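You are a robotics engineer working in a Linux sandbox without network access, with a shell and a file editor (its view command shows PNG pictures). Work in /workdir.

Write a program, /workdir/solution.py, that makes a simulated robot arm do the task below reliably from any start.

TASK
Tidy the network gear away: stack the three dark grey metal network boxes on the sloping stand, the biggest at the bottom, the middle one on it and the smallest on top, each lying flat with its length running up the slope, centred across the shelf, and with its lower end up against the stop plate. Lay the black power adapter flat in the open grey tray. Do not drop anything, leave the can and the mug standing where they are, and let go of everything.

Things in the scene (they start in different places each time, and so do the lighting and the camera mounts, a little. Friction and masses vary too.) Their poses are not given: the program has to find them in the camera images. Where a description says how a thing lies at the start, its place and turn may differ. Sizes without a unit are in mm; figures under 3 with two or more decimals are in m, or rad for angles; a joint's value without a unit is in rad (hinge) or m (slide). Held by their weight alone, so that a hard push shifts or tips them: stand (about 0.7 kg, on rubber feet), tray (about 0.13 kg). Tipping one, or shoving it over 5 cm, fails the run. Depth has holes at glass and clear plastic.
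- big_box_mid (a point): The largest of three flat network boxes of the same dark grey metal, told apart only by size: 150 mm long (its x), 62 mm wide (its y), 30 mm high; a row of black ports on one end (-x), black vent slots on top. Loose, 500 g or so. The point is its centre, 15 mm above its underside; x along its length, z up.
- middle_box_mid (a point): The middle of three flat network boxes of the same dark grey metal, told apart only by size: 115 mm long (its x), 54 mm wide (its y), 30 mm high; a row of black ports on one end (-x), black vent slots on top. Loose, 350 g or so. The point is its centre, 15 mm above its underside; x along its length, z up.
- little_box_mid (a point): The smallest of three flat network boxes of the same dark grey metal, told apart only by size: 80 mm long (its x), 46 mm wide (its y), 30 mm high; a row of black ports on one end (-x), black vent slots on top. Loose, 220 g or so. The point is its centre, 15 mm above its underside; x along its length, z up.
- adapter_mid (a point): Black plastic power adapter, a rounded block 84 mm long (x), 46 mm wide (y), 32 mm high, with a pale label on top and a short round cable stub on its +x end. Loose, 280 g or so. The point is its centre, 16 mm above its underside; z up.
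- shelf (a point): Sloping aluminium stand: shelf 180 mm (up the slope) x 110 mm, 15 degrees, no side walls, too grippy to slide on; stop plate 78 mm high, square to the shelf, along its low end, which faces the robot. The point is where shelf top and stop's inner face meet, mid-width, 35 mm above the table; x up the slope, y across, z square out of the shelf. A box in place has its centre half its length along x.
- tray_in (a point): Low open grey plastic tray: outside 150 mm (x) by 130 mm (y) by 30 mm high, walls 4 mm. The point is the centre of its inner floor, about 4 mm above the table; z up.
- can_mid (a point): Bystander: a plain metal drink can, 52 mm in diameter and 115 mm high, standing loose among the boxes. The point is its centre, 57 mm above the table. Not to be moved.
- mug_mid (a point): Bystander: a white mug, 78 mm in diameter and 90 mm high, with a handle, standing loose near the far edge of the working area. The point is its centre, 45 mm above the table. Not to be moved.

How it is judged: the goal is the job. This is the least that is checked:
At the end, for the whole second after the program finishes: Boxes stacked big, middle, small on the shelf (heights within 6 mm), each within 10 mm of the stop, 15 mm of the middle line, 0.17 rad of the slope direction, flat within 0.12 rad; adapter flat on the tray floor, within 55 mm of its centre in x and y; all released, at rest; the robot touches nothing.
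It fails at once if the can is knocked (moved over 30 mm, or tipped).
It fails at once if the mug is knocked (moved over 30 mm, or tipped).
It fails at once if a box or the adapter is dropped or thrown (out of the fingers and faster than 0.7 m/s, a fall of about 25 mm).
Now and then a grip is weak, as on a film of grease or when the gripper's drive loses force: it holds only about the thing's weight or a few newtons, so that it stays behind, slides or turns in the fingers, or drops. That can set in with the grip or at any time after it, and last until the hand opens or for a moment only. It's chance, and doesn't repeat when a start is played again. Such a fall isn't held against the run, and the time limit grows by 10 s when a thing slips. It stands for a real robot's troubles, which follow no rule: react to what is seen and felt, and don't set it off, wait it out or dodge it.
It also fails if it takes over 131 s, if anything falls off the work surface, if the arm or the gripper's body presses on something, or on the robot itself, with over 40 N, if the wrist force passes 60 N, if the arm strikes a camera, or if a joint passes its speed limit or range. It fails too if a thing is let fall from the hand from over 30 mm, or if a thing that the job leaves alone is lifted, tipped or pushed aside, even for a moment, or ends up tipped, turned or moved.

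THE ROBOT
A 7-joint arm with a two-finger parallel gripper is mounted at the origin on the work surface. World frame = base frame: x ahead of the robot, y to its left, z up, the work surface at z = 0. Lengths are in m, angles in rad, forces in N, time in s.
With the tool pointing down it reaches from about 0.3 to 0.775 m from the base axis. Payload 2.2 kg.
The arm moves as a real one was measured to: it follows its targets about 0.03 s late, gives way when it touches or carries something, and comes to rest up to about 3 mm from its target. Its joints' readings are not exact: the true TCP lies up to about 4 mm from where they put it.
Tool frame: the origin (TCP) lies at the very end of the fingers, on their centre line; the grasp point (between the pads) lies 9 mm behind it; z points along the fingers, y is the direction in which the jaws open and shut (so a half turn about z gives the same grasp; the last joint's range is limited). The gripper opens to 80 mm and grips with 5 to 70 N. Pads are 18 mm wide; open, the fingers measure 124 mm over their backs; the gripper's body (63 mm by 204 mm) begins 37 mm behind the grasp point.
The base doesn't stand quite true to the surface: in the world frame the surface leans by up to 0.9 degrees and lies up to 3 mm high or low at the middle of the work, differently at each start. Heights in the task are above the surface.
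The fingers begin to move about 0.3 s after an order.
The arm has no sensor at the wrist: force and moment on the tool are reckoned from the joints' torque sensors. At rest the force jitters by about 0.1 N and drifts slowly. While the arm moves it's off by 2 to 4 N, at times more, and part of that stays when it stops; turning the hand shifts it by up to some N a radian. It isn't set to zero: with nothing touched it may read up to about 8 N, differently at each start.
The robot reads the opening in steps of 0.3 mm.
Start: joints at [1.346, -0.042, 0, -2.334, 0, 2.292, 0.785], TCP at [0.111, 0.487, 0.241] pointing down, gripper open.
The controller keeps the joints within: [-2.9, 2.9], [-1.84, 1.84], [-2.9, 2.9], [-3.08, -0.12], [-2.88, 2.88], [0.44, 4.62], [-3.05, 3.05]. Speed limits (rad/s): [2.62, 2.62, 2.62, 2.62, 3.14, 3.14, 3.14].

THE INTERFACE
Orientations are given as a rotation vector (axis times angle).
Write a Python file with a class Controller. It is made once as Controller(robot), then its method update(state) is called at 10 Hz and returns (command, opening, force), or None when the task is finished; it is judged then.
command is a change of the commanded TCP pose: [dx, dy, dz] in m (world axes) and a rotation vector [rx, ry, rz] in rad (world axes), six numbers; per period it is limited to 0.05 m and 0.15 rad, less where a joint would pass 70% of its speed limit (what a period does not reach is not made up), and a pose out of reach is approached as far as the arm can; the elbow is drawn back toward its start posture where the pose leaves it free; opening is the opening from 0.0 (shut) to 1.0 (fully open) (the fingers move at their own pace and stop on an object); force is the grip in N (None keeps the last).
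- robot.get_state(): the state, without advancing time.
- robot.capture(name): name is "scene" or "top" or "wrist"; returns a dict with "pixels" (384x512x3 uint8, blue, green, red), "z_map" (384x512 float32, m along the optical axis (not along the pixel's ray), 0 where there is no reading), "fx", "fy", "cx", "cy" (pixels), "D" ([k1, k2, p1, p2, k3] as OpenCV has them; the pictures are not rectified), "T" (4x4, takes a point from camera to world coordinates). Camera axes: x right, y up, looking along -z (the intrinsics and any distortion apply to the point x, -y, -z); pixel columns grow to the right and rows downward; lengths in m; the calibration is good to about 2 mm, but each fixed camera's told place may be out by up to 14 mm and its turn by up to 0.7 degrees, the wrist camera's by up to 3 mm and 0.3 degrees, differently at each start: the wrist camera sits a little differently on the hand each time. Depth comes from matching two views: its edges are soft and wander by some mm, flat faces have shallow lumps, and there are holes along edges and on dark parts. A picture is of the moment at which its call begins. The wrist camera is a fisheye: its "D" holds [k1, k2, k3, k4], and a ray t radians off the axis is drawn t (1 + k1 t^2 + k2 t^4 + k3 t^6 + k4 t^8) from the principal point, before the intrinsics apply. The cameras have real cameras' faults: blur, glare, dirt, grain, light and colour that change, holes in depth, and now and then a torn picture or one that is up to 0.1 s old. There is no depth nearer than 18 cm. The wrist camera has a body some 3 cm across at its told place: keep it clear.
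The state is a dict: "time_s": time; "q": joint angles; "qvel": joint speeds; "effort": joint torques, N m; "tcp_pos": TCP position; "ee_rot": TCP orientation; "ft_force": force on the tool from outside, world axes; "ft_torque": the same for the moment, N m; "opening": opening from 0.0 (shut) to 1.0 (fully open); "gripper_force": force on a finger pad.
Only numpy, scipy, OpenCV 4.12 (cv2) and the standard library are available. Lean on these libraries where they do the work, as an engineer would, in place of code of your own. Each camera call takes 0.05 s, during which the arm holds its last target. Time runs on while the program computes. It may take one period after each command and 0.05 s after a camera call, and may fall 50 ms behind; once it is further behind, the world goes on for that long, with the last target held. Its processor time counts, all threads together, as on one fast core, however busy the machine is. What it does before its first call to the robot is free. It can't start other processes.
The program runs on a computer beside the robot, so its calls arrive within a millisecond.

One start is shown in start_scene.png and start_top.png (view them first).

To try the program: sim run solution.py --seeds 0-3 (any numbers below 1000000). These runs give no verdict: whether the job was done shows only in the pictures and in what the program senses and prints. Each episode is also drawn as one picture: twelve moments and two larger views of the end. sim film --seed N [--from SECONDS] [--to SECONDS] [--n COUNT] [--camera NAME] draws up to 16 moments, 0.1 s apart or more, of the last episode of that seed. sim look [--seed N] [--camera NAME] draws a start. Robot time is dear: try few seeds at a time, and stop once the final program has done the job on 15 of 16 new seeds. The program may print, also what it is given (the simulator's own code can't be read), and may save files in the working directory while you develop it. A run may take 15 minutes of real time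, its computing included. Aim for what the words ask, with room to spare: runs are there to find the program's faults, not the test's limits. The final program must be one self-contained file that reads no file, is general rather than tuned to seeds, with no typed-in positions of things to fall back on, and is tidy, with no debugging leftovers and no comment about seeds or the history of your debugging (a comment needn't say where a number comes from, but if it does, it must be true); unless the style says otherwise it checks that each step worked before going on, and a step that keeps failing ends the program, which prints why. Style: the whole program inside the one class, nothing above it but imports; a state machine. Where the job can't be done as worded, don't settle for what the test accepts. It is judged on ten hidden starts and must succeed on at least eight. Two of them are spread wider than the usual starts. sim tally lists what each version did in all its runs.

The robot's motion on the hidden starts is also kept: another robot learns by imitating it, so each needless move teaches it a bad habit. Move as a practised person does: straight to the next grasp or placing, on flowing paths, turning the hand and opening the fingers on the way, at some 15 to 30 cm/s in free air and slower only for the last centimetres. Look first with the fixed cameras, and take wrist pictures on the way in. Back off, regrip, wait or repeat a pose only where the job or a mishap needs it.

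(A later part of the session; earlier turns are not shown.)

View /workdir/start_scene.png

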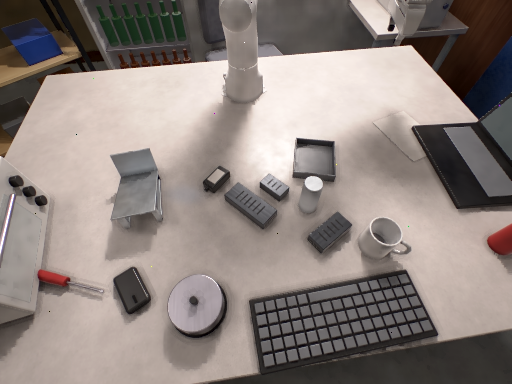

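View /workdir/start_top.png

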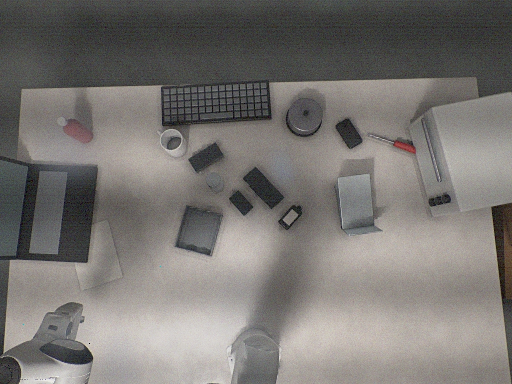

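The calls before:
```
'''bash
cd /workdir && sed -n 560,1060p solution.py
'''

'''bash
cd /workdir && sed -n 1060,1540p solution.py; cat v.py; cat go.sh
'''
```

```text
    def _correct(self, view, change):
        """Move a fixed camera's view, and all its later ones."""
        self.corrections[view.camera] = change @ self.corrections.get(view.camera, np.eye(4))
        view.pose, view.points = change @ view.pose, self._apply(change, view.points)

    def _fit_table(self, view):
        """The pose that takes the world's xy plane onto the table as this view sees it."""
        points = view.points[::11].astype(float)
        x, y, z = points[(np.abs(points - [0.45, 0, 0]) < [0.3, 0.45, 0.05]).all(1)].T
        terms = np.c_[x, y, np.ones_like(x)]
        plane = np.array([0, 0, np.median(z)])
        for band in (0.015, 0.008, 0.005, 0.004):
            near = np.abs(z - terms @ plane) < band
            plane = np.linalg.lstsq(terms[near], z[near], rcond=None)[0]
        return self._pose(z=plane[2], pitch=-plane[0], roll=plane[1])

    def _height_map(self, view, frame):
        """Highest point in each cell of the frame's xy plane; NaN where nothing is seen."""
        x, y, z = self._apply(np.linalg.inv(frame), view.points).T
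        i = np.rint((x - float(self.CORNER[0])) / self.CELL).astype(int)
        j = np.rint((y - float(self.CORNER[1])) / self.CELL).astype(int)
        keep = (i >= 0) & (i < self.GRID[0]) & (j >= 0) & (j < self.GRID[1])
        keep &= (z > -0.02) & (z < 0.2)
        heights = np.full(self.GRID, -1, np.float32)
        np.maximum.at(heights.reshape(-1), (i * self.GRID[1] + j)[keep], z[keep])
        seen = np.float32(heights > -1)
        share = cv2.blur(seen, (3, 3))
        around = cv2.blur(heights * seen, (3, 3)) / np.where(share > 0.2, share, np.nan)
        return np.where(seen > 0, heights, around)

    @staticmethod
    def _filled(heights):
        nearest = ndimage.distance_transform_edt(np.isnan(heights), return_distances=False,
                                                 return_indices=True)
        return heights[tuple(nearest)]

    def _register(self, heights, reference):
        """The reference map's frame within that of another height map, or None."""
        seen = np.isfinite(heights)
        first, reach = np.array([50, 60]), 18
        moving = np.clip(self._filled(heights), 0.004, 0.05)
        template = np.clip(reference[first[0]:-first[0], first[1]:-first[1]], 0.004, 0.05)
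        i, j = first - reach
        scores = cv2.matchTemplate(np.where(seen, moving, 0.008)[i:-i, j:-j], template,
                                   cv2.TM_CCOEFF_NORMED)
        column, row = cv2.minMaxLoc(scores)[3]
        warp = np.float32([[1, 0, column + j], [0, 1, row + i]])
        until = (cv2.TERM_CRITERIA_COUNT | cv2.TERM_CRITERIA_EPS, 10, 2e-4)
        try:
            match, warp = cv2.findTransformECC(template, moving, warp, cv2.MOTION_EUCLIDEAN,
                                               until, np.uint8(seen), 5)
        except cv2.error:
            return None
        pose = self._pose(yaw=np.arcsin(warp[0, 1]))
        pose[:2, 3] = (self.CORNER + warp[::-1, 2] * self.CELL
                       - pose[:2, :2] @ (self.CORNER + first * self.CELL))
        return pose if match > 0.75 else None

    def _draw_block(self, heights, pose, size, corner):
        """Raise a height map to the upper faces of a block."""
        half = np.asarray(size) / 2
        extent = np.abs(pose[:2, :3]) @ half
        low, high = np.clip((pose[:2, 3] - corner + [-extent, extent]) / self.CELL + [[0], [2]],
                            0, heights.shape).astype(int)
        window = heights[low[0]:high[0], low[1]:high[1]]
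        feet = (np.moveaxis(np.indices(window.shape), 0, -1) + low) * self.CELL + corner
        feet = (feet - pose[:2, 3]) @ pose[:2, :3] - pose[2, 3] * pose[2, :3]
        up = np.where(np.abs(pose[2, :3]) < 1e-6, 1e-6, pose[2, :3])
        top = (half / np.abs(up) - feet / up).min(-1)
        bottom = (-half / np.abs(up) - feet / up).max(-1)
        np.maximum(window, np.where(top >= bottom, top, 0), out=window)

    def _draw(self, heights, pose, parts):
        """Raise a height map to blocks given in the frame of a pose in the world."""
        pose = np.linalg.inv(self.table) @ pose
        for centre, size in parts:
            self._draw_block(heights, pose @ self._pose(*centre), size, self.CORNER)
        return heights

    def _footprint(self, pose, parts, margin):
        drawn = self._draw(np.zeros(self.GRID, np.float32), pose, parts)
        return cv2.distanceTransform(np.uint8(drawn == 0), cv2.DIST_L2, 3) * self.CELL <= margin

    def _match(self, heights, template, mask):
        """(rms error, x, y) of the best place for a square template in a height map."""
        errors = cv2.matchTemplate(heights[::2, ::2], template[::2, ::2], cv2.TM_SQDIFF,
                                   mask=np.float32(mask[::2, ::2]))
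        error, _, at, _ = cv2.minMaxLoc(errors)
        x, y = self.CORNER + (2 * np.array(at[::-1]) + len(template) // 2) * self.CELL
        return np.sqrt(max(error, 0) / mask[::2, ::2].sum()), x, y

    @staticmethod
    def _ridges(heights):
        """Only the thin walls of a height map, widened and cut to one height."""
        thin = cv2.morphologyEx(heights, cv2.MORPH_TOPHAT, np.ones((7, 7)))
        return np.clip(cv2.GaussianBlur(np.minimum(thin, 0.03), (0, 0), 1.2), 0.003, 0.008)

    def _find_fixture(self, heights, rest, parts, yaws, relief=np.asarray):
        """Pose of the stand or the tray, and how well the map correlates with its shape."""
        half = 46
        corner = np.full(2, -half * self.CELL)
        heights = cv2.GaussianBlur(relief(heights), (0, 0), 1.2)

        def template(yaw):
            drawn = np.zeros((2 * half + 1,) * 2, np.float32)
            base = self._pose(yaw=yaw) @ rest
            for centre, size in parts:
                self._draw_block(drawn, base @ self._pose(*centre), size, corner)
            mask = cv2.dilate(np.uint8(drawn > 0), np.ones((7, 7))) > 0
            drawn = cv2.dilate(drawn, cv2.getStructuringElement(cv2.MORPH_CROSS, (3, 3)))
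            return cv2.GaussianBlur(relief(drawn), (0, 0), 1.5), mask

        _, x, y, yaw = min((*self._match(heights, *template(yaw)), yaw) for yaw in yaws)
        shape, mask = template(yaw)
        cells = np.c_[np.argwhere(mask) * self.CELL + corner, shape[mask]]

        def misfit(place):
            points = self._apply(self._pose(*place[:2], yaw=place[2]), cells)
            at = (points[:, :2] - self.CORNER) / self.CELL
            return ndimage.map_coordinates(heights, at.T, float, order=1) - points[:, 2]

        fit = least_squares(misfit, [x, y, 0], x_scale=[1, 1, 10], max_nfev=12, gtol=None)
        pose = self.table @ self._pose(*fit.x[:2], yaw=yaw + fit.x[2]) @ rest
        return pose, np.corrcoef(fit.fun + shape[mask], shape[mask])[0, 1]

    def _find_round(self, heights, radius, height, hollow):
        """Each cell's distance from the axis of the can or the mug."""
        distance = np.hypot(*(np.indices((41, 41)) - 20)) * self.CELL
        solid = (distance < radius) & (distance > (radius - 0.009 if hollow else -1))
        mask = solid | ((distance > radius + 0.006) & (distance < radius + 0.015))
        if hollow:
            mask |= distance < radius / 3
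        _, x, y = self._match(heights, np.float32(solid * height), mask)
        cells = np.moveaxis(np.indices(self.GRID), 0, -1) * self.CELL + self.CORNER
        near = np.linalg.norm(cells - [x, y], axis=-1) < radius + 0.006
        high = np.float32(cells[near & (heights > 0.6 * height)])
        centre = cv2.minEnclosingCircle(high)[0] if len(high) else (x, y)
        return np.linalg.norm(cells - centre, axis=-1)

    def _fit_face(self, views, face, size, tilting=False):
        """Fit a rectangular face of known size to depth, starting from a pose near it.

        Rays either end in a thin slab under the face or pass it by; the outline that best
        parts the two kinds is not drawn aside by holes or by things in front.
        Returns the face's pose, or None if it is not there.
        """
        half, slab = np.asarray(size[:2]) / 2, 0.012
        points, eyes = [], []
        for view in views:
            eye = np.float32(view.pose[:3, 3])
            axis, rays = np.float32(face[:3, 3]) - eye, view.points - eye
            cone = np.sqrt(max(axis @ axis - (np.hypot(*half) + 0.02) ** 2, 0))
            near = rays @ axis > cone * np.sqrt(np.einsum("ij,ij->i", rays, rays))
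            points.append(view.points[near])
            eyes.append(np.tile(eye, (near.sum(), 1)))
        points, eyes = np.vstack(points).astype(float), np.vstack(eyes)
        for band in (0.012, 0.005):
            local = self._apply(np.linalg.inv(face), points)
            x, y, z = local[(np.abs(local) < np.r_[half - 0.006, band]).all(1)].T
            if len(z) < 30:
                return None
            plane = (0, 0, np.median(z))
            if tilting:
                plane = np.linalg.lstsq(np.c_[x, y, np.ones_like(x)], z, rcond=None)[0]
            face = face @ self._pose(z=plane[2], pitch=-plane[0], roll=plane[1])
        points, eyes = (self._apply(np.linalg.inv(face), each) for each in (points, eyes))
        slant = (points - eyes)[:, :2] / (points - eyes)[:, 2:]
        crossing = points[:, :2] - slant * (points[:, 2:] + slab / 2)
        limit = half + np.abs(slant) * slab / 2
        use = np.flatnonzero((np.abs((np.abs(crossing) - limit).max(1)) < 0.016)
                             & (points[:, 2] < 0.008))
        use = use[::len(use) // 2500 + 1]
        crossing, limit, hit = crossing[use], limit[use], points[use, 2] > -slab
        if min(hit.sum(), (~hit).sum()) < 30:
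            return None

        def misfit(guess, softness):
            c, s = np.cos(guess[2]), np.sin(guess[2])
            outside = np.abs((crossing - guess[:2]) @ [[c, -s], [s, c]]) - limit - guess[3:]
            # Soft edges shrink a face; only the depth shadow beside it could make it seem larger.
            return np.r_[expit(-np.maximum(*outside.T) / softness) - hit,
                         400 * guess[3:] + 2e7 * np.maximum(guess[3:], 0) ** 2]

        guess = np.zeros(5)
        for softness in (0.003, 0.0012):
            fit = least_squares(misfit, guess, args=(softness,), method="lm", ftol=1e-3,
                                x_scale=[1, 1, 20, 1, 1], max_nfev=60)
            guess = fit.x
        if np.mean(np.abs(fit.fun) > 0.5) > 0.15 or np.abs(guess[3:]).max() > 0.006:
            return None
        return face @ self._pose(*guess[:2], yaw=guess[2])

    def _fit_thing(self, views, pose, size, tilting=False):
        """Pose of a thing's centre from its top face, or None."""
        fit = self._fit_face(views, pose @ self._pose(z=size[2] / 2), size, tilting)
        return None if fit is None else fit @ self._pose(z=-size[2] / 2)

    def _paleness(self, views, pose):
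        """Brightness of the middle of a thing's top against the table round it."""
        ratios = []
        for view in views:
            x, y, z = self._apply(np.linalg.inv(pose), view.points).T
            label = (np.abs(x) < 0.018) & (np.abs(y) < 0.009) & (z > 0.005)
            table = (np.abs(x) < 0.09) & (np.abs(y) < 0.07) & (z < -0.008)
            if label.sum() > 10 and table.any():
                ratios.append(view.grey[label].mean() / (np.median(view.grey[table]) + 1))
        return min(ratios, default=0.0)

    def _find_things(self, views, heights, level, neck):
        """Poses by name of the things on the table, from blobs above a level, cut at thin necks."""
        heights = cv2.medianBlur(heights, 3)
        band = np.uint8((heights > level) & (heights < 0.042))
        band = cv2.morphologyEx(band, cv2.MORPH_OPEN,
                                cv2.getStructuringElement(cv2.MORPH_ELLIPSE, (neck, neck)))
        count, labels = cv2.connectedComponents(band, connectivity=4)
        found = {name: [] for name in self.STACK}
        for label in range(1, count):
            blob = labels == label
            cells = np.float32(np.argwhere(blob) * self.CELL + self.CORNER)
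            centre, sides, angle = cv2.minAreaRect(cells)
            name = min(self.STACK, key=lambda each: abs(self.SIZES[each][0] - max(sides) - 0.005))
            size = self.SIZES[name]
            error = np.abs(np.sort(sides)[::-1] + 0.005 - size[:2]).max()
            height = np.median(heights[blob])
            if error < 0.018 and 0.026 < height < 0.036:
                yaw = np.radians(angle) + (np.pi / 2 if sides[0] < sides[1] else 0)
                pose = self._fit_thing(views, self.table @ self._pose(*centre, 0.015, yaw), size)
                if pose is not None:
                    found[name].append((error + 3 * abs(height - 0.030), label, pose))
        small = [each[2] for each in sorted(found.pop("little box"))[:2]]
        poses = {name: min(each)[2] for name, each in found.items() if each}
        if len(small) == 2:
            small.sort(key=lambda pose: self._paleness(views, pose))
            poses["little box"], poses["adapter"] = small
        return poses

    def _fused_heights(self, views):
        """Each camera smears things away from itself, so the lower height is the truer."""
        heights = np.fmin.reduce([self._height_map(view, self.table) for view in views])
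        return cv2.morphologyEx(self._filled(heights), cv2.MORPH_CLOSE, np.ones((3, 3)))

    def _map_scene(self):
        """Find everything with the fixed cameras; returns the names of what is missing."""
        self.corrections = {}
        top, scene = views = [self._look("top", 3), self._look("scene", 3)]
        frames = [self._fit_table(top), self._fit_table(scene)]
        offset = self._register(self._height_map(scene, frames[1]),
                                self._filled(self._height_map(top, frames[0])))
        if offset is None:
            return ["match between the fixed cameras"]
        frames[1] = frames[1] @ offset
        self.table = self._moved(frames[0], self._difference(frames[1], frames[0]) / 2)
        for view, frame in zip(views, frames):
            self._correct(view, self.table @ np.linalg.inv(frame))
        heights, poses = self._fused_heights(views), {}
        for level, neck in ((0.021, 7), (0.025, 9), (0.017, 11)):
            if len(poses) < len(self.things):
                poses = self._find_things(views, heights, level, neck) | poses
        if len(poses) < len(self.things):
            return [name for name in self.things if name not in poses]
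        for name, pose in poses.items():
            self.things[name].pose = pose

        # Edges are truer in colour than in depth: bring each camera onto the boxes' edges.
        boxes = [self.things[name] for name in self.STACK]
        for view in views:
            pictures = [self._gradients(view.picture, view.pose)]
            errors = [box.pose - self._fit_block_edges(pictures, box, box.pose, [],
                                                       x=(0.009, 0.001), y=(0.009, 0.001))[0]
                      for box in boxes]
            self._correct(view, self._pose(*np.median(errors, axis=0)[:3, 3]))
        pictures = [self._gradients(view.picture, view.pose) for view in views]
        for thing in self.things.values():
            thing.pose, _ = self._fit_block_edges(pictures, thing, thing.pose, [], x=(0.003, 0.001),
                                                  y=(0.003, 0.001), yaw=(0.04, 0.02))
            thing.mapped = np.linalg.inv(self.table) @ thing.pose
        heights = self._fused_heights(views)
        missing = self._find_fixtures(pictures, heights)
        if not missing:
            self._map_fixed(heights)
        return missing

    def _find_fixtures(self, pictures, heights):
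        """Find the stand and the tray; returns the names of what is missing."""
        rest = self._pose(x=-0.075, z=self.SHELF_HEIGHT, pitch=-self.SLOPE)
        shelf, stand_match = self._find_fixture(heights, rest, self.STAND_PARTS,
                                                np.radians(np.arange(-70, 71, 10)))
        self.shelf, _ = self._fit_edges(pictures, self._stand_edges(), shelf, [],
                                        self._stand_base(shelf), x=(0.009, 0.0015),
                                        y=(0.012, 0.0015), yaw=(0.048, 0.012))
        self.tray, tray_match = self._find_fixture(heights, self._pose(z=0.004), self.TRAY_PARTS,
                                                   np.radians(np.arange(-86, 90, 9)), self._ridges)
        return ["stand"] * int(stand_match < 0.7) + ["tray"] * int(tray_match < 0.6)

    def _map_fixed(self, heights):
        """Keep the heights of all that stays put, the can and the mug drawn at full size."""
        fixed = np.where(cv2.medianBlur(heights, 3) > 0.008, heights, 0)
        for thing in self.things.values():
            outline = self._footprint(thing.pose, [((0, 0, 0), self._outline(thing))], 0.012)
            fixed[outline & (fixed < 0.04)] = 0
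        fixed[self._footprint(self.shelf, self.STAND_PARTS, 0.015)] = 0
        can = self._find_round(fixed, *self.CAN, hollow=False) < self.CAN[0] + 0.001
        from_mug = self._find_round(np.where(can, 0, fixed), *self.MUG, hollow=True)
        mug = (from_mug < self.MUG[0] + 0.002) | ((from_mug < 0.075) & (fixed > 0.035))
        fixed[mug], fixed[can] = self.MUG[1], self.CAN[1]
        self.bystanders = can | mug
        self.fixed = self._draw(fixed, self.tray, self.TRAY_PARTS)

    def _gradients(self, picture, camera):
        """A picture's brightness gradient as a pinhole camera at that pose would see it."""
        model, lens, distortion = self._lens(picture)
        maps = model.initUndistortRectifyMap(lens, distortion, np.eye(3), lens,
                                             picture["z_map"].shape[::-1], cv2.CV_32FC1)
        grey = np.float32(cv2.cvtColor(picture["pixels"], cv2.COLOR_BGR2GRAY))
        grey = np.log(cv2.GaussianBlur(cv2.remap(grey, *maps, cv2.INTER_LINEAR), (0, 0), 0.9) + 20)
        return SimpleNamespace(
            image=np.dstack([cv2.Sobel(grey, -1, 1, 0), cv2.Sobel(grey, -1, 0, 1)]) / 8,
            projection=lens * [1, -1, -1] @ np.linalg.inv(camera)[:3], eye=camera[:3, 3])

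    @staticmethod
    def _pieces(lines, length=0.022):
        """Lines cut into short pieces, each a row of five points."""
        pieces = []
        for start, end in np.asarray(lines, float):
            count = max(round(np.linalg.norm(end - start) / length), 1)
            pieces.append(np.linspace(start, end, 5 * count + 2)[1:-1].reshape(count, 5, 3))
        return np.float32(np.vstack(pieces))

    def _thing_edges(self, thing):
        """A thing's edges, which being rounded show a little inside its outline, and its label."""
        corners = self._lattice(*[(-1, 1, 2)] * 3)
        lines = np.array([(a, b) for a, b in combinations(corners, 2) if a @ b == 1]) / 2
        if thing.name in self.STACK or self._upset(thing):
            return self._pieces(lines * (thing.size - 0.0025))
        label = lines[(lines[..., 2] > 0).all(1)] * np.r_[self.LABEL_SIZE, thing.size[2]]
        return np.vstack([self._pieces(lines * (thing.size - 0.004)), self._pieces(label, 0.012)])

    def _stand_edges(self):
        profile = np.array([(self.SHELF_SIZE[0], 0, 0), (0, 0, 0), (0, 0, self.STOP_HEIGHT)])
        left, right = (profile + [0, side * self.SHELF_SIZE[1] / 2, 0] for side in (1, -1))
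        return self._pieces([*zip(left, right), *zip(left, left[1:]), *zip(right, right[1:])])

    def _stand_corners(self):
        """The edges at the free corners of the shelf and the stop plate, which show best."""
        lines = []
        for side in (1, -1):
            y = side * self.SHELF_SIZE[1] / 2
            for corner, along in (((self.SHELF_SIZE[0], y, 0), (-0.026, 0, 0)),
                                  ((0, y, self.STOP_HEIGHT), (0, 0, -0.026))):
                lines += [(corner, np.add(corner, way)) for way in (along, (0, -0.036 * side, 0))]
        return self._pieces(lines, 0.012)

    def _blanked(self, gradients, blocks):
        """The gradients without those on some blocks, whose edges would mislead."""
        image = gradients.image.copy()
        for pose, size in blocks:
            corners = self._apply(gradients.projection @ pose,
                                  self._lattice(*[(-0.5, 0.5, 2)] * 3) * size)
            pixels = np.int32(corners[:, :2] / np.maximum(corners[:, 2:], 0.005))
            cv2.fillConvexPoly(image, cv2.convexHull(pixels), 0)
        return SimpleNamespace(image=image, projection=gradients.projection, eye=gradients.eye)

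    def _hidden(self, eye, points, blocks):
        """Which points lie behind any of some blocks, each a pose and a size."""
        hidden = np.zeros(len(points), bool)
        for pose, size in blocks:
            inverse, half = np.linalg.inv(pose), np.asarray(size) / 2
            start = self._apply(inverse, eye[None])
            along = self._apply(inverse, points) - start + 1e-9
            ends = np.array([(-half - start) / along, (half - start) / along])
            hidden |= np.maximum(ends.min(0).max(1), 0) < np.minimum(ends.max(0).min(1), 1)
        return hidden

    def _edge_scores(self, gradients, edges, poses, blocks):
        """How well edges match the picture at each of some poses, from 0 to 1.

        Only the pieces that are in sight at the middle pose count.
        """
        points = self._apply(poses[len(poses) // 2], edges.reshape(-1, 3))
        u, v, depth = self._apply(gradients.projection, points).T
        rows, columns = gradients.image.shape[:2]
        shown = (u > 0) & (u < columns * depth) & (v > 0) & (v < rows * depth)
        shown &= ~self._hidden(gradients.eye, points, blocks)
        edges = edges[shown.reshape(-1, 5).all(1)]
        if len(edges) < 4:
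            return np.zeros(len(poses))
        pixels = self._apply(gradients.projection @ poses, edges.reshape(-1, 3))
        pixels = pixels[..., :2] / np.maximum(pixels[..., 2:], 1e-3)
        slopes = cv2.remap(gradients.image, pixels, None, cv2.INTER_LINEAR)
        slopes = sum(slopes[:, k::5] for k in range(5)) / 5
        du, dv = np.moveaxis(pixels[:, 4::5] - pixels[:, ::5], -1, 0)
        across = np.abs(slopes[..., 0] * dv - slopes[..., 1] * du) / (np.hypot(du, dv) + 1)
        return (across / (across + 0.03)).mean(1)

    def _hand_blocks(self, tool):
        """The parts of the hand that stand in the wrist camera's sight."""
        fingers = [(tool @ self._pose(0, side * (self.opening / 2 + 0.013), -0.023),
                    (0.026, 0.028, 0.052)) for side in (-1, 1)]
        return fingers + [(tool @ self._pose(z=-0.085), (0.044, 0.21, 0.084))]

    def _fit_edges(self, pictures, edges, pose, blocks, pivot=None, **ranges):
        """The pose near a given one at which edges best match some pictures, and its score.

        Each range is (reach, step) for one of x, y, z, yaw, pitch, roll about the pivot.
        """
        pivot = pose if pivot is None else pivot
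        spans = [ranges.get(axis, (0, 1)) for axis in ("x", "y", "z", "yaw", "pitch", "roll")]
        moves = self._lattice(*[(-reach, reach, 2 * round(reach / step) + 1)
                                for reach, step in spans])
        poses = pivot @ self._matrix(moves) @ (np.linalg.inv(pivot) @ pose)
        scores = np.mean([self._edge_scores(each, edges, poses, blocks) for each in pictures], 0)
        remoteness = ((moves / [reach or 1 for reach, _ in spans]) ** 2).sum(1)
        best = np.argmax(scores - 0.008 * remoteness)
        return poses[best], scores[best]

    def _fit_block_edges(self, pictures, thing, pose, blocks, **search):
        """Fit the edges of a thing that neither it nor the other blocks hide."""
        return self._fit_edges(pictures, self._thing_edges(thing), pose,
                               [*blocks, (pose, thing.size - 0.005)], **search)

    def _stand_base(self, shelf):
        """A level frame under the middle of the shelf."""
        return shelf @ self._pose(x=self.SHELF_SIZE[0] / 2, pitch=self.SLOPE)

    # ------------------------------------------------------------------ looking closer

    def _wrist_gradients(self, picture=None):
        """A wrist picture's gradients, with the tool's pose at the moment it shows."""
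        picture = picture or self.robot.capture("wrist")
        gradients = self._gradients(picture, picture["T"])
        gradients.tool = picture["T"] @ np.linalg.inv(self.camera_mount)
        return gradients

    def _shift_map(self, change):
        """Move all that the fixed cameras have found."""
        self.table, self.shelf, self.tray = change @ [self.table, self.shelf, self.tray]
        self.plan.place = change @ self.plan.place
        self.corrections = {name: change @ each for name, each in self.corrections.items()}
        for thing in self.things.values():
            thing.pose = change @ thing.pose

    def _sight_thing(self):
        """Measure the thing to be gripped; returns whether it was seen.

        Until the wrist camera has seen the shelf itself, the whole map is drawn along.
        """
        thing, view = self.thing, self._look("wrist")
        pose = self._fit_thing([view], self._recentred(view, thing), thing.size)
        if pose is None:
            return False
        if not self.shelf_seen and thing.tries == 1:
            mapped = self.table @ thing.mapped
            share = 1 / sum(each.tries > 0 for each in self.things.values())
            tilt = self._difference(self._fit_table(view), self.table) * [0, 0, 0, 0.7, 0.7, 0]
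            shift = self._difference(pose, mapped) * [1, 1, 1, 0, 0, 0]
            self._shift_map(self._moved(mapped, share * (shift + tilt)) @ np.linalg.inv(mapped))
        thing.pose = pose
        return True

    def _recentred(self, view, thing):
        """A thing's pose, moved to the middle of the depth points about its top."""
        local = self._apply(np.linalg.inv(thing.pose), view.points)
        local = local[np.abs(local[:, 2] - thing.size[2] / 2) < 0.016]
        centre = np.array([0, 0, thing.size[2] / 2])
        for margin in (0.014, 0.012, 0.008):
            near = local[(np.abs(local - centre)[:, :2] < thing.size[:2] / 2 + margin).all(1)]
            if len(near) > 30:
                centre = np.r_[np.percentile(near[:, :2], [3, 97], axis=0).mean(0),
                               np.median(near[:, 2])]
        return thing.pose @ self._pose(*centre[:2], centre[2] - thing.size[2] / 2)

    def _sight_blocks(self, tool):
        """What can hide a held thing from the wrist camera: the hand and the stop plate."""
        centre, size = self.STAND_PARTS[1]
        stop = self.shelf @ self.shelf_trim @ self._pose(*centre)
        return [*self._hand_blocks(tool), (stop, np.add(size, [-0.002, 0.004, 0.008]))]

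    def _match_held(self, gradients, pose, along=0.003):
        """How well the held thing's edges match the picture at a pose, give or take a little."""
        return self._fit_block_edges(
            [gradients], self.thing, pose, self._sight_blocks(gradients.tool), x=(along, 0.00075),
            y=(0.003, 0.00075), z=(0.002, 0.001), yaw=(0.015, 0.015))[1]

    def _sight_grip(self):
        """Settle how the thing sits in the closed jaws, and note how well it shows there.

        A skewed grip either stays wedged, wholly or in part, or squares the thing up.
        """
        thing, plan, gradients = self.thing, self.plan, self._wrist_gradients()
        miss = (np.linalg.inv(thing.pose) @ self.tool - plan.hold)[[0, 2], 3]
        plan.wedged = plan.option[4:].any() and self.opening > thing.size[1]
        holds = [self._holds(thing, np.r_[plan.option[:2] + miss, plan.option[2:4],
                                          plan.option[4:] * skew])
                 for skew in ((1, 0.85, 0.7, 0.5) if plan.wedged else (0,))]
        scores = [self._match_held(gradients, self.tool @ np.linalg.inv(hold)) for hold in holds]
        plan.hold, plan.sharpness = holds[np.argmax(scores)], max(scores)

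    def _sight_slip(self, gradients):
        """Follow the thing if it has slid or turned in the jaws; returns how far its ends moved."""
        thing, plan, tool = self.thing, self.plan, gradients.tool
        blocks, pads = self._sight_blocks(tool), tool @ self._pose(z=-self.PAD_DEPTH)
```

```text
        blocks, pads = self._sight_blocks(tool), tool @ self._pose(z=-self.PAD_DEPTH)
        held = pose = tool @ np.linalg.inv(plan.hold)

        def fit(start, **ranges):
            return self._fit_block_edges([gradients], thing, start, blocks, pivot=pads, **ranges)

        if plan.wedged and self.opening < thing.size[1] - 0.0003:
            side = held[:3, 1] * np.sign(held[:3, 1] @ pads[:3, 1])
            squared = self._moved(pads, np.r_[0, 0, 0, np.cross(side, pads[:3, 1])])
            pose, plan.wedged = squared @ np.linalg.inv(pads) @ held, False
        still, clear = self._match_held(gradients, pose), max(0.9 * plan.sharpness, 0.55)
        if still < clear:
            slid = fit(pose @ self._pose(z=-0.008), x=(0.006, 0.002), y=(0.0015, 0.0015),
                       z=(0.012, 0.003), pitch=(0.16, 0.04))
            swung = [fit(pads @ self._pose(z=0.002, pitch=turn) @ np.linalg.inv(pads) @ pose,
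                         x=(0.002, 0.002), y=(0.0015, 0.0015), z=(0.004, 0.004),
                         pitch=(0.16, 0.032))
                     for turn in np.outer([0.35, 0.7, 1.05, 1.4], [-1, 1]).ravel()
                     if self._sinks(pads, pose, turn)]
            likeliest = sorted([slid, *swung], key=lambda each: -each[1])[:2]
            moved, score = max((fit(rough, x=(0.001, 0.001), y=(0.001, 0.001), z=(0.002, 0.001),
                                    pitch=(0.03, 0.01)) for rough, _ in likeliest),
                               key=lambda each: each[1])
            if score > max(1.3 * still, still + 0.12):
                pose = moved
        corners = self._load_points(thing, np.eye(4))
        slip = np.linalg.norm(self._apply(pose - held, corners), axis=1).max()
        if slip > 0:
            print(f"the {thing.name} moved {1000 * slip:.0f} mm in the fingers")
            plan.hold = np.linalg.inv(pose) @ tool
        return slip

    def _sinks(self, pads, pose, turn):
        """Whether gravity could swing a thing that way about the pads."""
        swung = pads @ self._pose(pitch=turn) @ np.linalg.inv(pads) @ pose
        return swung[2, 3] < pose[2, 3] + 0.001

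    def _shelf_in_sight(self, tool):
        """Whether two of the stand's corners show past the held box with the tool there."""
        camera = tool @ self.camera_mount
        points = self._apply(self.shelf @ self.shelf_trim, self._stand_corners().reshape(-1, 3))
        box = (tool @ np.linalg.inv(self.plan.hold), self.thing.size + 0.016)
        x, y, z = self._apply(np.linalg.inv(camera), points).T
        shown = ~self._hidden(camera[:3, 3], points, [*self._hand_blocks(tool), box])
        return np.mean(shown & (np.abs(x) < -1.2 * z) & (np.abs(y) < -0.9 * z)) > 0.4

    def _sight_shelf(self, gradients, held=True):
        """Measure the shelf past the boxes and the hand, and move the box's place with it."""
        stacked = [self.things[name] for name in self.STACK if self.things[name].placed]
        boxes = [(box.pose, box.size + 0.01) for box in stacked]
        boxes.append((gradients.tool @ np.linalg.inv(self.plan.hold) if held else self.thing.pose,
                      self.thing.size + 0.01))
        before = self.shelf @ self.shelf_trim
        along, across, trust = (0.007, 0.007, 0.6) if self.shelf_seen else (0.014, 0.012, 0.9)
        shelf, score = self._fit_edges(
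            [self._blanked(gradients, boxes)], self._stand_corners(), before,
            self._hand_blocks(gradients.tool), self._stand_base(before),
            x=(along, 0.0008), y=(across, 0.0008), z=(0.002, 0.002))
        if score < 0.22:
            return
        shelf[2, 3] = before[2, 3]
        change = self._pose(*trust * (shelf - before)[:3, 3])
        self.shelf_trim, self.shelf_seen = np.linalg.inv(self.shelf) @ change @ before, True
        self.plan.place = change @ self.plan.place
        for box in stacked:
            box.pose = change @ box.pose

    def _sight_released(self):
        """Measure the shelf under a box just let go; False if the box is seen to have moved."""
        gradients = self._wrist_gradients()
        self._sight_shelf(gradients)
        stayed, slid = (self._match_held(gradients, self.thing.pose, along)
                        for along in (0.004, 0.012))
        return slid == 0 or stayed > max(0.4 * self.plan.sharpness, slid - 0.2)

    def _relocate(self):
        """Find each thing anew and judge it; returns the names of those not found."""
        views = [self._look(camera) for camera in ("wrist", "scene", "top")]
        if self._over_stand():
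            self._sight_shelf(self._wrist_gradients(views[0].picture), held=False)
        covered = [lower for lower, upper in zip(self.STACK, self.STACK[1:])
                   if np.linalg.norm((self.things[upper].pose - self.things[lower].pose)[:3, 3]) < 0.06]
        missing = []
        for thing in sorted(self.things.values(), key=lambda each: each is self.thing):
            near = np.linalg.norm((thing.pose - self.tool)[:2, 3]) < 0.12
            pose = None
            if near and thing.name not in covered:
                pose = self._fit_thing(views[:1], thing.pose, thing.size, tilting=True)
            if pose is not None:
                thing.pose = pose
            elif (thing.placed or thing is not self.thing) and self._undisturbed(thing, views):
                continue
            elif not self._find_fallen(thing, views):
                missing.append(thing.name)
            thing.placed = thing.name not in missing and self._in_place(thing)
        for lower, upper in zip(self.STACK, self.STACK[1:]):
            self.things[upper].placed &= self.things[lower].placed
        return missing

    def _undisturbed(self, thing, views):
        """Whether the cameras see a thing's top where it should be, rather than through it."""
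        x, y, z = thing.size / 2 - [0.008, 0.008, 0]
        top = self._apply(thing.pose, self._lattice((-x, x, 15), (-y, y, 7), (z, z, 1)))
        beyond = []
        for view in views:
            points = self._apply(np.linalg.inv(view.pose), top) * [1, -1, -1]
            model, lens, distortion = self._lens(view.picture)
            pixels = model.projectPoints(points[:, None], np.zeros(3), np.zeros(3), lens, distortion)
            depths = cv2.remap(view.picture["z_map"], np.float32(pixels[0]), None, cv2.INTER_NEAREST)
            beyond.extend((depths[:, 0] - points[:, 2])[points[:, 2] > 0.18])
        return np.sum(np.greater(beyond, 0.015)) <= 10 + 0.5 * np.sum(np.abs(beyond) < 0.015)

    def _find_fallen(self, thing, views):
        """Look for a thing, lying in any way, among what the map does not account for."""
        known = self._scene_heights(thing)
        maps = np.array([self._height_map(view, self.table) for view in views])
        heights = self._filled(np.fmin.reduce(np.where(maps > known - 0.02, maps, np.nan)))
        extra = np.uint8(heights > cv2.dilate(known, np.ones((5, 5))) + 0.012)
        extra = cv2.morphologyEx(extra, cv2.MORPH_OPEN, np.ones((5, 5)))
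        _, labels, stats, _ = cv2.connectedComponentsWithStats(extra)
        points = np.vstack([view.points for view in views])
        local = self._apply(np.linalg.inv(self.table), points)
        cells = np.clip(np.rint((local[:, :2] - self.CORNER) / self.CELL).astype(int),
                        0, np.subtract(self.GRID, 1))
        on_top = np.abs(heights[tuple(cells.T)] - local[:, 2]) < 0.006
        owners = labels[tuple(cells.T)] * on_top
        length, width, height = self.SIZES[thing.name]
        sizes = np.array([(length, width, height), (length, height, width), (height, width, length)])
        for label in 1 + np.argsort(-stats[1:, cv2.CC_STAT_AREA])[:4]:
            face, sides = self._main_face(points[owners == label].astype(float))
            errors = np.abs(np.sort(sizes[:, :2]) - np.sort(sides)).sum(1)
            errors += sizes[:, 2] * face[2, 2] > (np.linalg.inv(self.table) @ face)[2, 3] + 0.008
            if errors.min() > 0.05:
                continue
            size = sizes[errors.argmin()]
            rough = face @ self._pose(z=-size[2] / 2, yaw=np.pi / 2 * (size[0] < size[1]))
            for witnesses in (views[:1], views):
                pose = self._fit_thing(witnesses, rough, size, tilting=True)
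                if pose is not None:
                    thing.pose, thing.size = pose, size
                    return True
        return False

    def _main_face(self, points):
        """Pose, x along its length, and sides of the largest upward face among some points."""
        if len(points) < 40:
            return np.eye(4), (np.inf, np.inf)
        a, b, c = np.random.default_rng(0).choice(points, (3, 80))
        normals = np.cross(b - a, c - a)
        normals /= np.linalg.norm(normals, axis=1, keepdims=True) + 1e-12
        inliers = np.abs(points @ normals.T - (a * normals).sum(1)) < 0.003
        best = np.argmax(inliers.sum(0) * (np.abs(normals[:, 2]) > 0.6))
        points = points[inliers[:, best]]
        normal = np.linalg.eigh(np.cov(points.T))[1][:, 0]
        face = self._pose(*points.mean(0))
        face[:3, :3] = Rotation.align_vectors(normal * np.sign(normal[2]), [0, 0, 1])[0].as_matrix()
        flat = np.float32(self._apply(np.linalg.inv(face), points)[:, :2])
        centre, sides, angle = cv2.minAreaRect(flat)
        yaw = np.radians(angle) + np.pi / 2 * (sides[0] < sides[1])
        return face @ self._pose(*centre, yaw=yaw), sides

    # ------------------------------------------------------------------ planning

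    def _outline(self, thing):
        """A thing's size with room for the adapter's cable stub at either end."""
        return thing.size + 0.03 * (thing.size == thing.size.max()) * (thing.name == "adapter")

    def _upset(self, thing):
        """Whether a thing has fallen onto a side or an end; its size is as it lies."""
        return tuple(thing.size) != self.SIZES[thing.name]

    def _scene_heights(self, without):
        heights = self._draw(self.fixed.copy(), self.shelf, self.STAND_PARTS)
        for thing in self.things.values():
            if thing is not without:
                stub = self._outline(thing) * [1, 0.3, 0.5]
                self._draw(heights, thing.pose, [((0, 0, 0), thing.size), ((0, 0, 0), stub)])
        return heights

    def _map_obstacles(self, without):
        """Tabulate the distance to everything on the table but one thing."""
        heights = self._scene_heights(without)
        levels = np.maximum(np.arange(self.LAYERS) - 0.5, 1) * self.LAYER
        flat = np.array([cv2.distanceTransform(np.uint8(heights < level), cv2.DIST_L2, 5)
                         for level in levels])
        flat = (np.clip(flat - 0.5, 0, self.FAR / self.CELL) * self.CELL) ** 2
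        squares = flat.copy()
        for k in range(1, round(self.FAR / self.LAYER)):
            np.minimum(squares[k:], flat[:-k] + (k * self.LAYER) ** 2, out=squares[k:])
        self.distances = np.sqrt(squares)

    def _cells(self, poses, points):
        """Where points carried by each of some poses fall in the table of distances."""
        scale = np.diag([1 / self.CELL, 1 / self.CELL, 1 / self.LAYER, 1])
        to_cells = scale @ np.linalg.inv(self.table @ self._pose(*self.CORNER))
        cells = np.rint(self._apply(to_cells @ poses, np.float32(points))).astype(np.int32)
        return np.ravel_multi_index((cells[..., 2], cells[..., 0], cells[..., 1]),
                                    self.distances.shape, mode="clip")

    def _clearance(self, poses, points):
        return self.distances.take(self._cells(poses, points)).min(-1)

    def _finger_points(self, gap):
        finger = self._lattice((-0.010, 0.010, 3), (0, 1, 3), (-0.04, 0, 5))
        thickness = np.interp(finger[:, 2], [-0.035, -0.012], [0.025, 0.014])
        finger[:, 1] = gap / 2 + finger[:, 1] * thickness
        return np.vstack([finger, finger * [1, -1, 1]])

    def _body_points(self):
        """Points on the gripper's tapering body, the wrist and its camera."""
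        body = np.vstack([self._lattice((-1, 1, 4), (-0.102, 0.102, 19), (-0.046, -0.046, 1)),
                          self._lattice((-1, 1, 2), (-0.102, 0.102, 13), (-0.125, -0.06, 5))])
        body[:, 0] *= np.interp(body[:, 2], [-0.11, -0.046], [0.0315, 0.020])
        angles, depths = self._lattice((0, 2 * np.pi, 16), (-0.22, -0.13, 4)).T
        camera = self.camera_mount[:3, 3]
        return np.vstack([body, self._lattice(*[(-0.021, 0.021, 4)] * 3) + camera,
                          np.linspace(camera * [0.4, 1, 1], camera, 4),
                          np.c_[0.05 * np.cos(angles), 0.05 * np.sin(angles), depths]])

    def _hand_points(self, gap):
        return np.vstack([self._body_points(), self._finger_points(gap)])

    def _load_points(self, thing, hold):
        """Points on a held thing, in the tool frame."""
        x, y, z = self._outline(thing) / 2
        return self._apply(np.linalg.inv(hold), self._lattice((-x, x, 11), (-y, y, 5), (-z, z, 2)))

    def _places(self, thing):
        """The poses in which a thing may end, with a cost for each."""
        if thing.name == "adapter":
            return [(self.tray @ self._pose(x, y, thing.size[2] / 2, turns * np.pi / 2),
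                     60 * np.hypot(x, y))
                    for x, y in ((0, 0), (0.015, 0), (-0.015, 0)) for turns in range(4)]
        height = thing.size[2] * (self.STACK.index(thing.name) + 0.5)
        return [(self.shelf @ self.shelf_trim @ self._pose(thing.size[0] / 2, 0, height, yaw), 0)
                for yaw in (0, np.pi)]

    def _open_places(self, thing):
        """Poses on the free table near a thing, where it can be gripped afresh.

        An upset thing is given a quarter turn: from a side onto an end, from an end to flat.
        """
        heights = self._scene_heights(thing)
        low, tall = (cv2.distanceTransform(np.uint8(heights < level), cv2.DIST_L2, 5) * self.CELL
                     for level in (0.003, 0.04))
        cells = np.moveaxis(np.indices(self.GRID), 0, -1) * self.CELL + self.CORNER
        room = np.minimum(low - thing.size.max() / 2 - 0.03, tall - 0.13)
        room = np.minimum(room, 0.14 - np.abs(np.linalg.norm(cells, axis=-1) - 0.5))
        cost = np.linalg.norm(cells - thing.pose[:2, 3], axis=-1) - 10 * np.minimum(room, 0)
        yaw = np.arctan2(-thing.pose[0, 1], thing.pose[1, 1])
        pitches, height = [0], thing.size[2] / 2
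        if self._upset(thing):
            pitches, height = [-np.pi / 2, np.pi / 2], thing.size[0] / 2
        places = []
        for _ in range(3):
            best = np.unravel_index(cost.argmin(), self.GRID)
            places += [(self.table @ self._pose(*cells[best], height, yaw + turn, pitch),
                        5 * cost[best])
                       for turn, pitch in product(np.arange(6) * np.pi / 3, pitches)]
            cost[np.linalg.norm(cells - cells[best], axis=-1) < 0.1] = np.inf
        return places

    def _holds(self, thing, options):
        """Tool poses in a thing's frame from rows of shift, rise, flip, lean, twist, roll."""
        shift, rise, flip, lean, twist, roll = np.moveaxis(options, -1, 0)
        zero = np.zeros_like(shift)
        skew = np.stack([shift, zero, thing.size[2] / 2 - 0.014 + rise, twist, zero, roll], -1)
        square = np.stack([zero, zero, zero, flip, lean, zero + np.pi], -1)
        return self._matrix(skew) @ self._matrix(square) @ self._pose(z=self.PAD_DEPTH)

    def _crowding(self, clearance, wanted):
        return 14 * np.maximum(1 - clearance / wanted, 0) ** 2 + self.IMPOSSIBLE * (clearance < 0.003)

    def _body_clearance(self, poses, body):
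        """Room for the gripper's body, which has to stay off the table too."""
        upward = (np.linalg.inv(self.table) @ poses)[..., 2, :]
        lowest = (upward[..., :3] @ body.T).min(-1) + upward[..., 3]
        return np.minimum(self._clearance(poses, body), lowest - 0.004)

    def _place_costs(self, ends, start, body, fingers):
        room = np.minimum(self._body_clearance(ends, body), self._clearance(ends, fingers))
        return self._crowding(room, 0.008) + 0.5 * np.abs(self._heading(ends) - self._heading(start))

    def _in_the_way(self, thing):
        """Another thing that lies on this one or in its place, the highest first, or None."""
        spots = [thing.pose] if self._upset(thing) else [thing.pose, self._places(thing)[0][0]]
        for other in sorted(self.things.values(), key=lambda each: -each.pose[2, 3]):
            if other is thing or other.placed:
                continue
            covered = self._footprint(other.pose, [((0, 0, 0), other.size)], 0)
            for spot, above in zip(spots, (0.01, -0.015)):
                shared = covered & self._footprint(spot, [((0, 0, 0), thing.size)], 0)
                if shared.sum() > 10 and (other.pose - spot)[:3, 3] @ spot[:3, 2] > above:
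                    return other
        return None

    def _plan_move(self, thing):
        """How to take a thing to its place, or failing that, what to put aside first."""
        if blocker := self._in_the_way(thing):
            moves = [(blocker, True)]
        else:
            moves = [(thing, True)] if self._upset(thing) else [(thing, False), (thing, True)]
            moves += [(other, True) for other in self.things.values()
                      if other is not thing and not other.placed
                      and np.linalg.norm((other.pose - thing.pose)[:3, 3]) < 0.1]
        skews = [(side * twist, side * roll) for side in (-1, 1)
                 for twist, roll in ((14, 0), (25, 0), (0, 10), (0, 18))]
        for moved, parking in moves:
            self._map_obstacles(moved)
            places = self._open_places(moved) if parking else self._places(moved)
            plan = self._plan_grasp(moved, places, [(0, 0)], self.IMPOSSIBLE)
            if plan.cost > 6.5:
                plan = min(plan, self._plan_grasp(moved, places, skews, plan.cost),
                           key=lambda each: each.cost)
            plan.thing, plan.parking, plan.diversions, plan.stood_aside = moved, parking, 0, False
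            if plan.cost < self.IMPOSSIBLE:
                break
        return plan

    def _grasp_options(self, thing, skews, ceiling):
        """Ways to grip a thing, with how awkward each is and how wide the thing is then.

        The jaws close across the thing's width. To clear a neighbour the hand may shift along
        the length, grip higher, lean about the jaws' axis, or be skewed by a twist or a roll.
        Skewed and leaning at once, the pads bite with their corners only and hold little moment.
        """
        span = thing.size[0] / 2 - 0.012
        steepest = 50 if self._upset(thing) else 40
        options = np.array([[*rest, *skew] for *rest, skew in product(
            np.linspace(-span, span, 2 * max(round(span / 0.009), 1) + 1), (0, 0.006), (0, np.pi),
            np.radians(np.arange(-steepest, steepest + 1, 10)), np.radians(skews).tolist())])
        shift, rise, _, lean, twist, roll = np.abs(options.T)
        moment, skew = 8 * thing.weight * shift, twist + roll
        awkward = (moment + moment ** 2 + 30 * shift + 150 * rise + 2 * lean + 3 * lean ** 2
                   + 6 * twist + 12 * roll + (skew > 0) * (1 + (lean > 0) * (0.4 * thing.weight + moment)))
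        widths = thing.size[1] / np.cos(skew) + 0.018 * np.tan(skew)
        keep = (awkward < ceiling) & (widths < self.STROKE - 0.009)
        return options[keep], awkward[keep], widths[keep]

    def _plan_grasp(self, thing, places, skews, ceiling):
        """The plainest grasp, under a ceiling of cost, with room at the thing and at a place."""
        options, costs, widths = self._grasp_options(thing, skews, ceiling)
        holds = self._holds(thing, options)
        grasps, body = thing.pose @ holds, self._body_points()
        gaps = np.minimum(widths + [[0.020], [0.012]], self.STROKE)
        room = np.full(gaps.shape, self.FAR)
        for side, finger in zip((1, -1), np.split(self._finger_points(0), 2)):
            opened = np.tile(grasps, (2, 1, 1, 1))
            opened[..., :3, 3] += opened[..., :3, 1] * side * gaps[..., None] / 2
            room = np.minimum(room, self._clearance(opened, finger))
        gap_costs = self._crowding(room, 0.010) + [[0], [0.8]]
        gaps = np.choose(gap_costs.argmin(0), gaps)
        costs += (gap_costs.min(0) + self._crowding(self._body_clearance(grasps, body), 0.016)
                  + 0.4 * np.abs(self._heading(grasps) - self._heading(self.target)))
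        # A skewed grip may square the thing up, which needs room too.
        squared = grasps @ np.linalg.inv(self._holds(thing, options * [1, 1, 1, 1, 0, 0]))
        swept = self._clearance(squared, self._load_points(thing, np.eye(4)))
        costs += options[:, 4:].any(1) * np.minimum(self._crowding(swept, 0.012), 20)

        poses, extras = (np.array(each) for each in zip(*places))
        fingers = self._finger_points(thing.size[1] + 0.012)
        fingers = fingers[fingers[:, 2] < -0.005]
        best = SimpleNamespace(cost=ceiling)
        for k in np.argsort(costs):
            if costs[k] + extras.min() >= best.cost:
                break
            if (np.abs(self._apply(holds[k], body)) < thing.size / 2 + 0.004).all(1).any():
                continue
            ends = poses @ holds[k]
            totals = costs[k] + extras + self._place_costs(ends, grasps[k], body, fingers)
            if totals.min() < best.cost:
                cost, m = self._cheapest(ends, totals + self._strain(grasps[k]), best.cost)
                if m is not None:
                    best = SimpleNamespace(cost=cost, option=options[k], hold=holds[k],
                                           width=widths[k], gap=gaps[k], place=poses[m])
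        return best

    def _cheapest(self, poses, costs, ceiling):
        """Cost and index of the best of some tool poses, strain included, under a ceiling."""
        best = None
        for k in np.argsort(costs):
            if costs[k] < ceiling and (cost := costs[k] + self._strain(poses[k])) < ceiling:
                ceiling, best = cost, k
        return ceiling, best

    def _replan_place(self):
        """Choose a place that suits the way the thing is now held; returns whether there is one.

        A thing that hangs too steeply to be laid flat is stood on its end.
        """
        thing, plan = self.thing, self.plan
        aside = self._open_places(thing)
        rise = (thing.size[0] - thing.size[2]) / 2
        on_end = [(pose @ self._pose(z=rise, pitch=pitch), cost + 30)
                  for (pose, cost), pitch in product(aside, (-np.pi / 2, np.pi / 2))]
        direct = [] if plan.parking else [(pose, cost - 8) for pose, cost in self._places(thing)]
        poses, costs = (np.array(each) for each in zip(*direct, *aside, *on_end))
        ends, fingers = poses @ plan.hold, self._finger_points(thing.size[1] + 0.012)
        costs = costs + self._place_costs(ends, self.target, self._body_points(),
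                                          fingers[fingers[:, 2] < -0.005])
        _, best = self._cheapest(ends, costs, 0.8 * self.IMPOSSIBLE)
        if best is not None:
            plan.place, plan.parking = poses[best], best >= len(direct)
        return best is not None

    def _plan_path(self, origin, goal, points, rises, drops, loaded=False):
        """The shortest clear arch between two poses, as a curve of tool vectors over 0..1.

        It leaves and arrives vertically, over one of the given rises and drops, and the hand
        turns in between. A load goes round the can and the mug if that is little further.
        """
        ends = np.array([origin, goal])
        start, end = map(self._tool_vector, ends)
        up = np.eye(6)[2]
        across = np.r_[start[1] - end[1], end[0] - start[0], np.zeros(4)]
        across /= max(np.linalg.norm(across), 0.05)
        innermost = min(np.linalg.norm(ends[:, :2, 3], axis=1).min(), 0.44)
        polygons = []
        for rise, drop, height, side in product(rises, drops, (0, 0.12, 0.15, 0.19, 0.25),
                                                (0, -0.07, 0.07, -0.14, 0.14)):
            bend = np.minimum([0.95 * rise, 0.95 * drop], 0.045)
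            first, last = start + (rise + bend[0]) * up, end + (drop + bend[1]) * up
            middle = first + np.outer([0.25, 0.75], last - first) + side * across
            middle[:, 2] = np.maximum(middle[:, 2], height)
            radius = np.linalg.norm(middle[:, :2], axis=1, keepdims=True)
            middle[:, :2] *= np.clip(radius, innermost, 0.74) / radius
            polygons.append([start, start + (rise - bend[0]) * up, first, *middle,
                             last, end + (drop - bend[1]) * up, end])
        knots = np.r_[0, 0, np.linspace(0, 1, 7), 1, 1]
        samples = BSpline(knots, np.array(polygons), 2, axis=1)(np.linspace(0, 1, 37))
        lengths = np.linalg.norm(np.diff(samples[..., :3], axis=1), axis=-1).sum(1)
        room = self._clearance(ends, points)
        over = np.tile(cv2.dilate(np.uint8(self.bystanders), np.ones((31, 31))).ravel(),
                       self.LAYERS)
        best_cost, best = np.inf, None
        for k in np.argsort(lengths):
            if lengths[k] >= best_cost:
                break
            poses = self._tool_poses(samples[k, 6:-6])
            away = np.linalg.norm(poses[:, None, :2, 3] - [start[:2], end[:2]], axis=-1)
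            wanted = np.minimum((room - 0.002 + 0.3 * away).min(1), 0.020)
            cost = lengths[k] + 200 * max((wanted - self._clearance(poses, points)).max(), 0)
            if loaded:
                cost += 0.1 * over[self._cells(poses, np.zeros((1, 3)))].any()
            if cost < best_cost:
                best_cost, best = cost, k
        return BSpline(knots, np.array(polygons[best]), 2)

    def _timed(self, curve, gently=True):
        """Tool poses along a curve, one for each period, slowing in bends and at the end."""
        vectors = curve(np.linspace(0, 1, 241))
        steps = np.diff(vectors, axis=0) * np.repeat([1, self.SPEED / self.TURN_SPEED], 3)
        lengths = np.linalg.norm(steps.reshape(-1, 2, 3), axis=-1).max(1) + 1e-9
        bends = np.linalg.norm(np.diff(steps / lengths[:, None], axis=0), axis=1) / lengths[1:]
        gone = np.r_[0, np.cumsum(lengths)]
        limits = np.r_[0, np.minimum(np.sqrt(2 * self.ACCELERATION / (bends + 1e-6)), self.SPEED), 0]
        if gently:
            limits = np.minimum(limits, 0.028 + 3.3 * (gone[-1] - gone))
        squares = limits ** 2 + 2 * self.ACCELERATION * np.abs(gone - gone[:, None])
        speeds = np.sqrt(squares.min(1))
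        times = np.r_[0, np.cumsum(2 * lengths / (speeds[1:] + speeds[:-1]))]
        # Smoothing in time keeps the springy arm from ringing.
        fine = np.arange(-0.5, times[-1] / self.PERIOD + 1.2, 0.25) * self.PERIOD
        smooth = ndimage.gaussian_filter1d(
            make_interp_spline(times, vectors, 1)(np.clip(fine, 0, times[-1])), 3, axis=0,
            mode="nearest")
        return list(self._tool_poses(np.vstack([smooth[4::4][:-1], vectors[-1]])))

    def _steer(self, goal):
        """Bend the rest of the path smoothly onto a corrected goal."""
        self.path = self.path or [self.target]
        move = self._difference(goal, self.path[-1])
        count = int(np.clip(len(self.path) - 4, 4, 7))
        self.path += [self.path[-1]] * (count - len(self.path))
        shares = np.sin(np.minimum(np.arange(1, len(self.path) + 1) / count, 1) * np.pi / 2) ** 2
        self.path = [self._moved(pose, share * move) for pose, share in zip(self.path, shares)]
from ol import *
import io,contextlib
rng=np.random.default_rng(0);R={};cpu=[]
for s in(0,1,2,3,7,19,20,21,22,24,26,27,28,29,30,31,13):
    P=pickle.load(open(f'data/run{s}.pkl','rb'))['pics'];W=[p for p in P if p['cam']=='wrist'];w=[p for p in W if p['state']=='grip'][0];c.camera_mount=np.linalg.inv(w['tool'])@w['pic']['T']
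    for p,n in zip(W,W[1:]):
        if p['state'] not in('grip','carry'): continue
        c.thing=c.things[p['thing']];c.openings.append(p['opening']);c.shelf,c.shelf_trim=p['shelf'],p['trim'];g=c._wrist_gradients(p['pic'])
        if p['state']=='grip': sharp=c._match_held(g,g.tool@np.linalg.inv(p['hold']));continue
        pose=g.tool@np.linalg.inv(p['hold']);pads=g.tool@c._pose(z=-.009);a=rng.uniform(.2,.9);a=-a if c._sinks(pads,pose,a) else a
        for k,b in(('true',pose),('slide',c._pose(z=.009)@pose),('swing',pads@c._pose(pitch=a)@np.linalg.inv(pads)@pose)):
            c.plan=SimpleNamespace(hold=np.linalg.inv(b)@g.tool,wedged=False,sharpness=sharp);t=time.process_time()
            with contextlib.redirect_stdout(io.StringIO()): c._sight_slip(g)
            cpu.append(time.process_time()-t);e=np.linalg.norm(c._apply(g.tool@np.linalg.inv(c.plan.hold)-pose,c._load_points(c.thing,np.eye(4))),axis=1).max()*1e3
            R.setdefault((k,p['thing']=='adapter'),[]).append(e)
            if k=='true' and e>1: print('alarm',s,p['t'],p['thing'],e)
for k,v in R.items(): print(k,len(v),np.percentile(v,[50,80,90,100]).round())
print(max(cpu))
cd /workdir; cat src/[a-y]_*.py | sed -e :a -e '/^\n*$/{$d;N;ba' -e '}' > solution.py; cat solution.py src/z_log.py $2 > dev.py
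[ -z "$1" ] || sim run dev.py --seeds $1 | awk '/^seed/{s=$2+0} /saved/{system("mv data/r"$2".pkl data/run"s".pkl");next} !/drawn| run$/{sub(/peaks.*limit.: /,"");print}'
```

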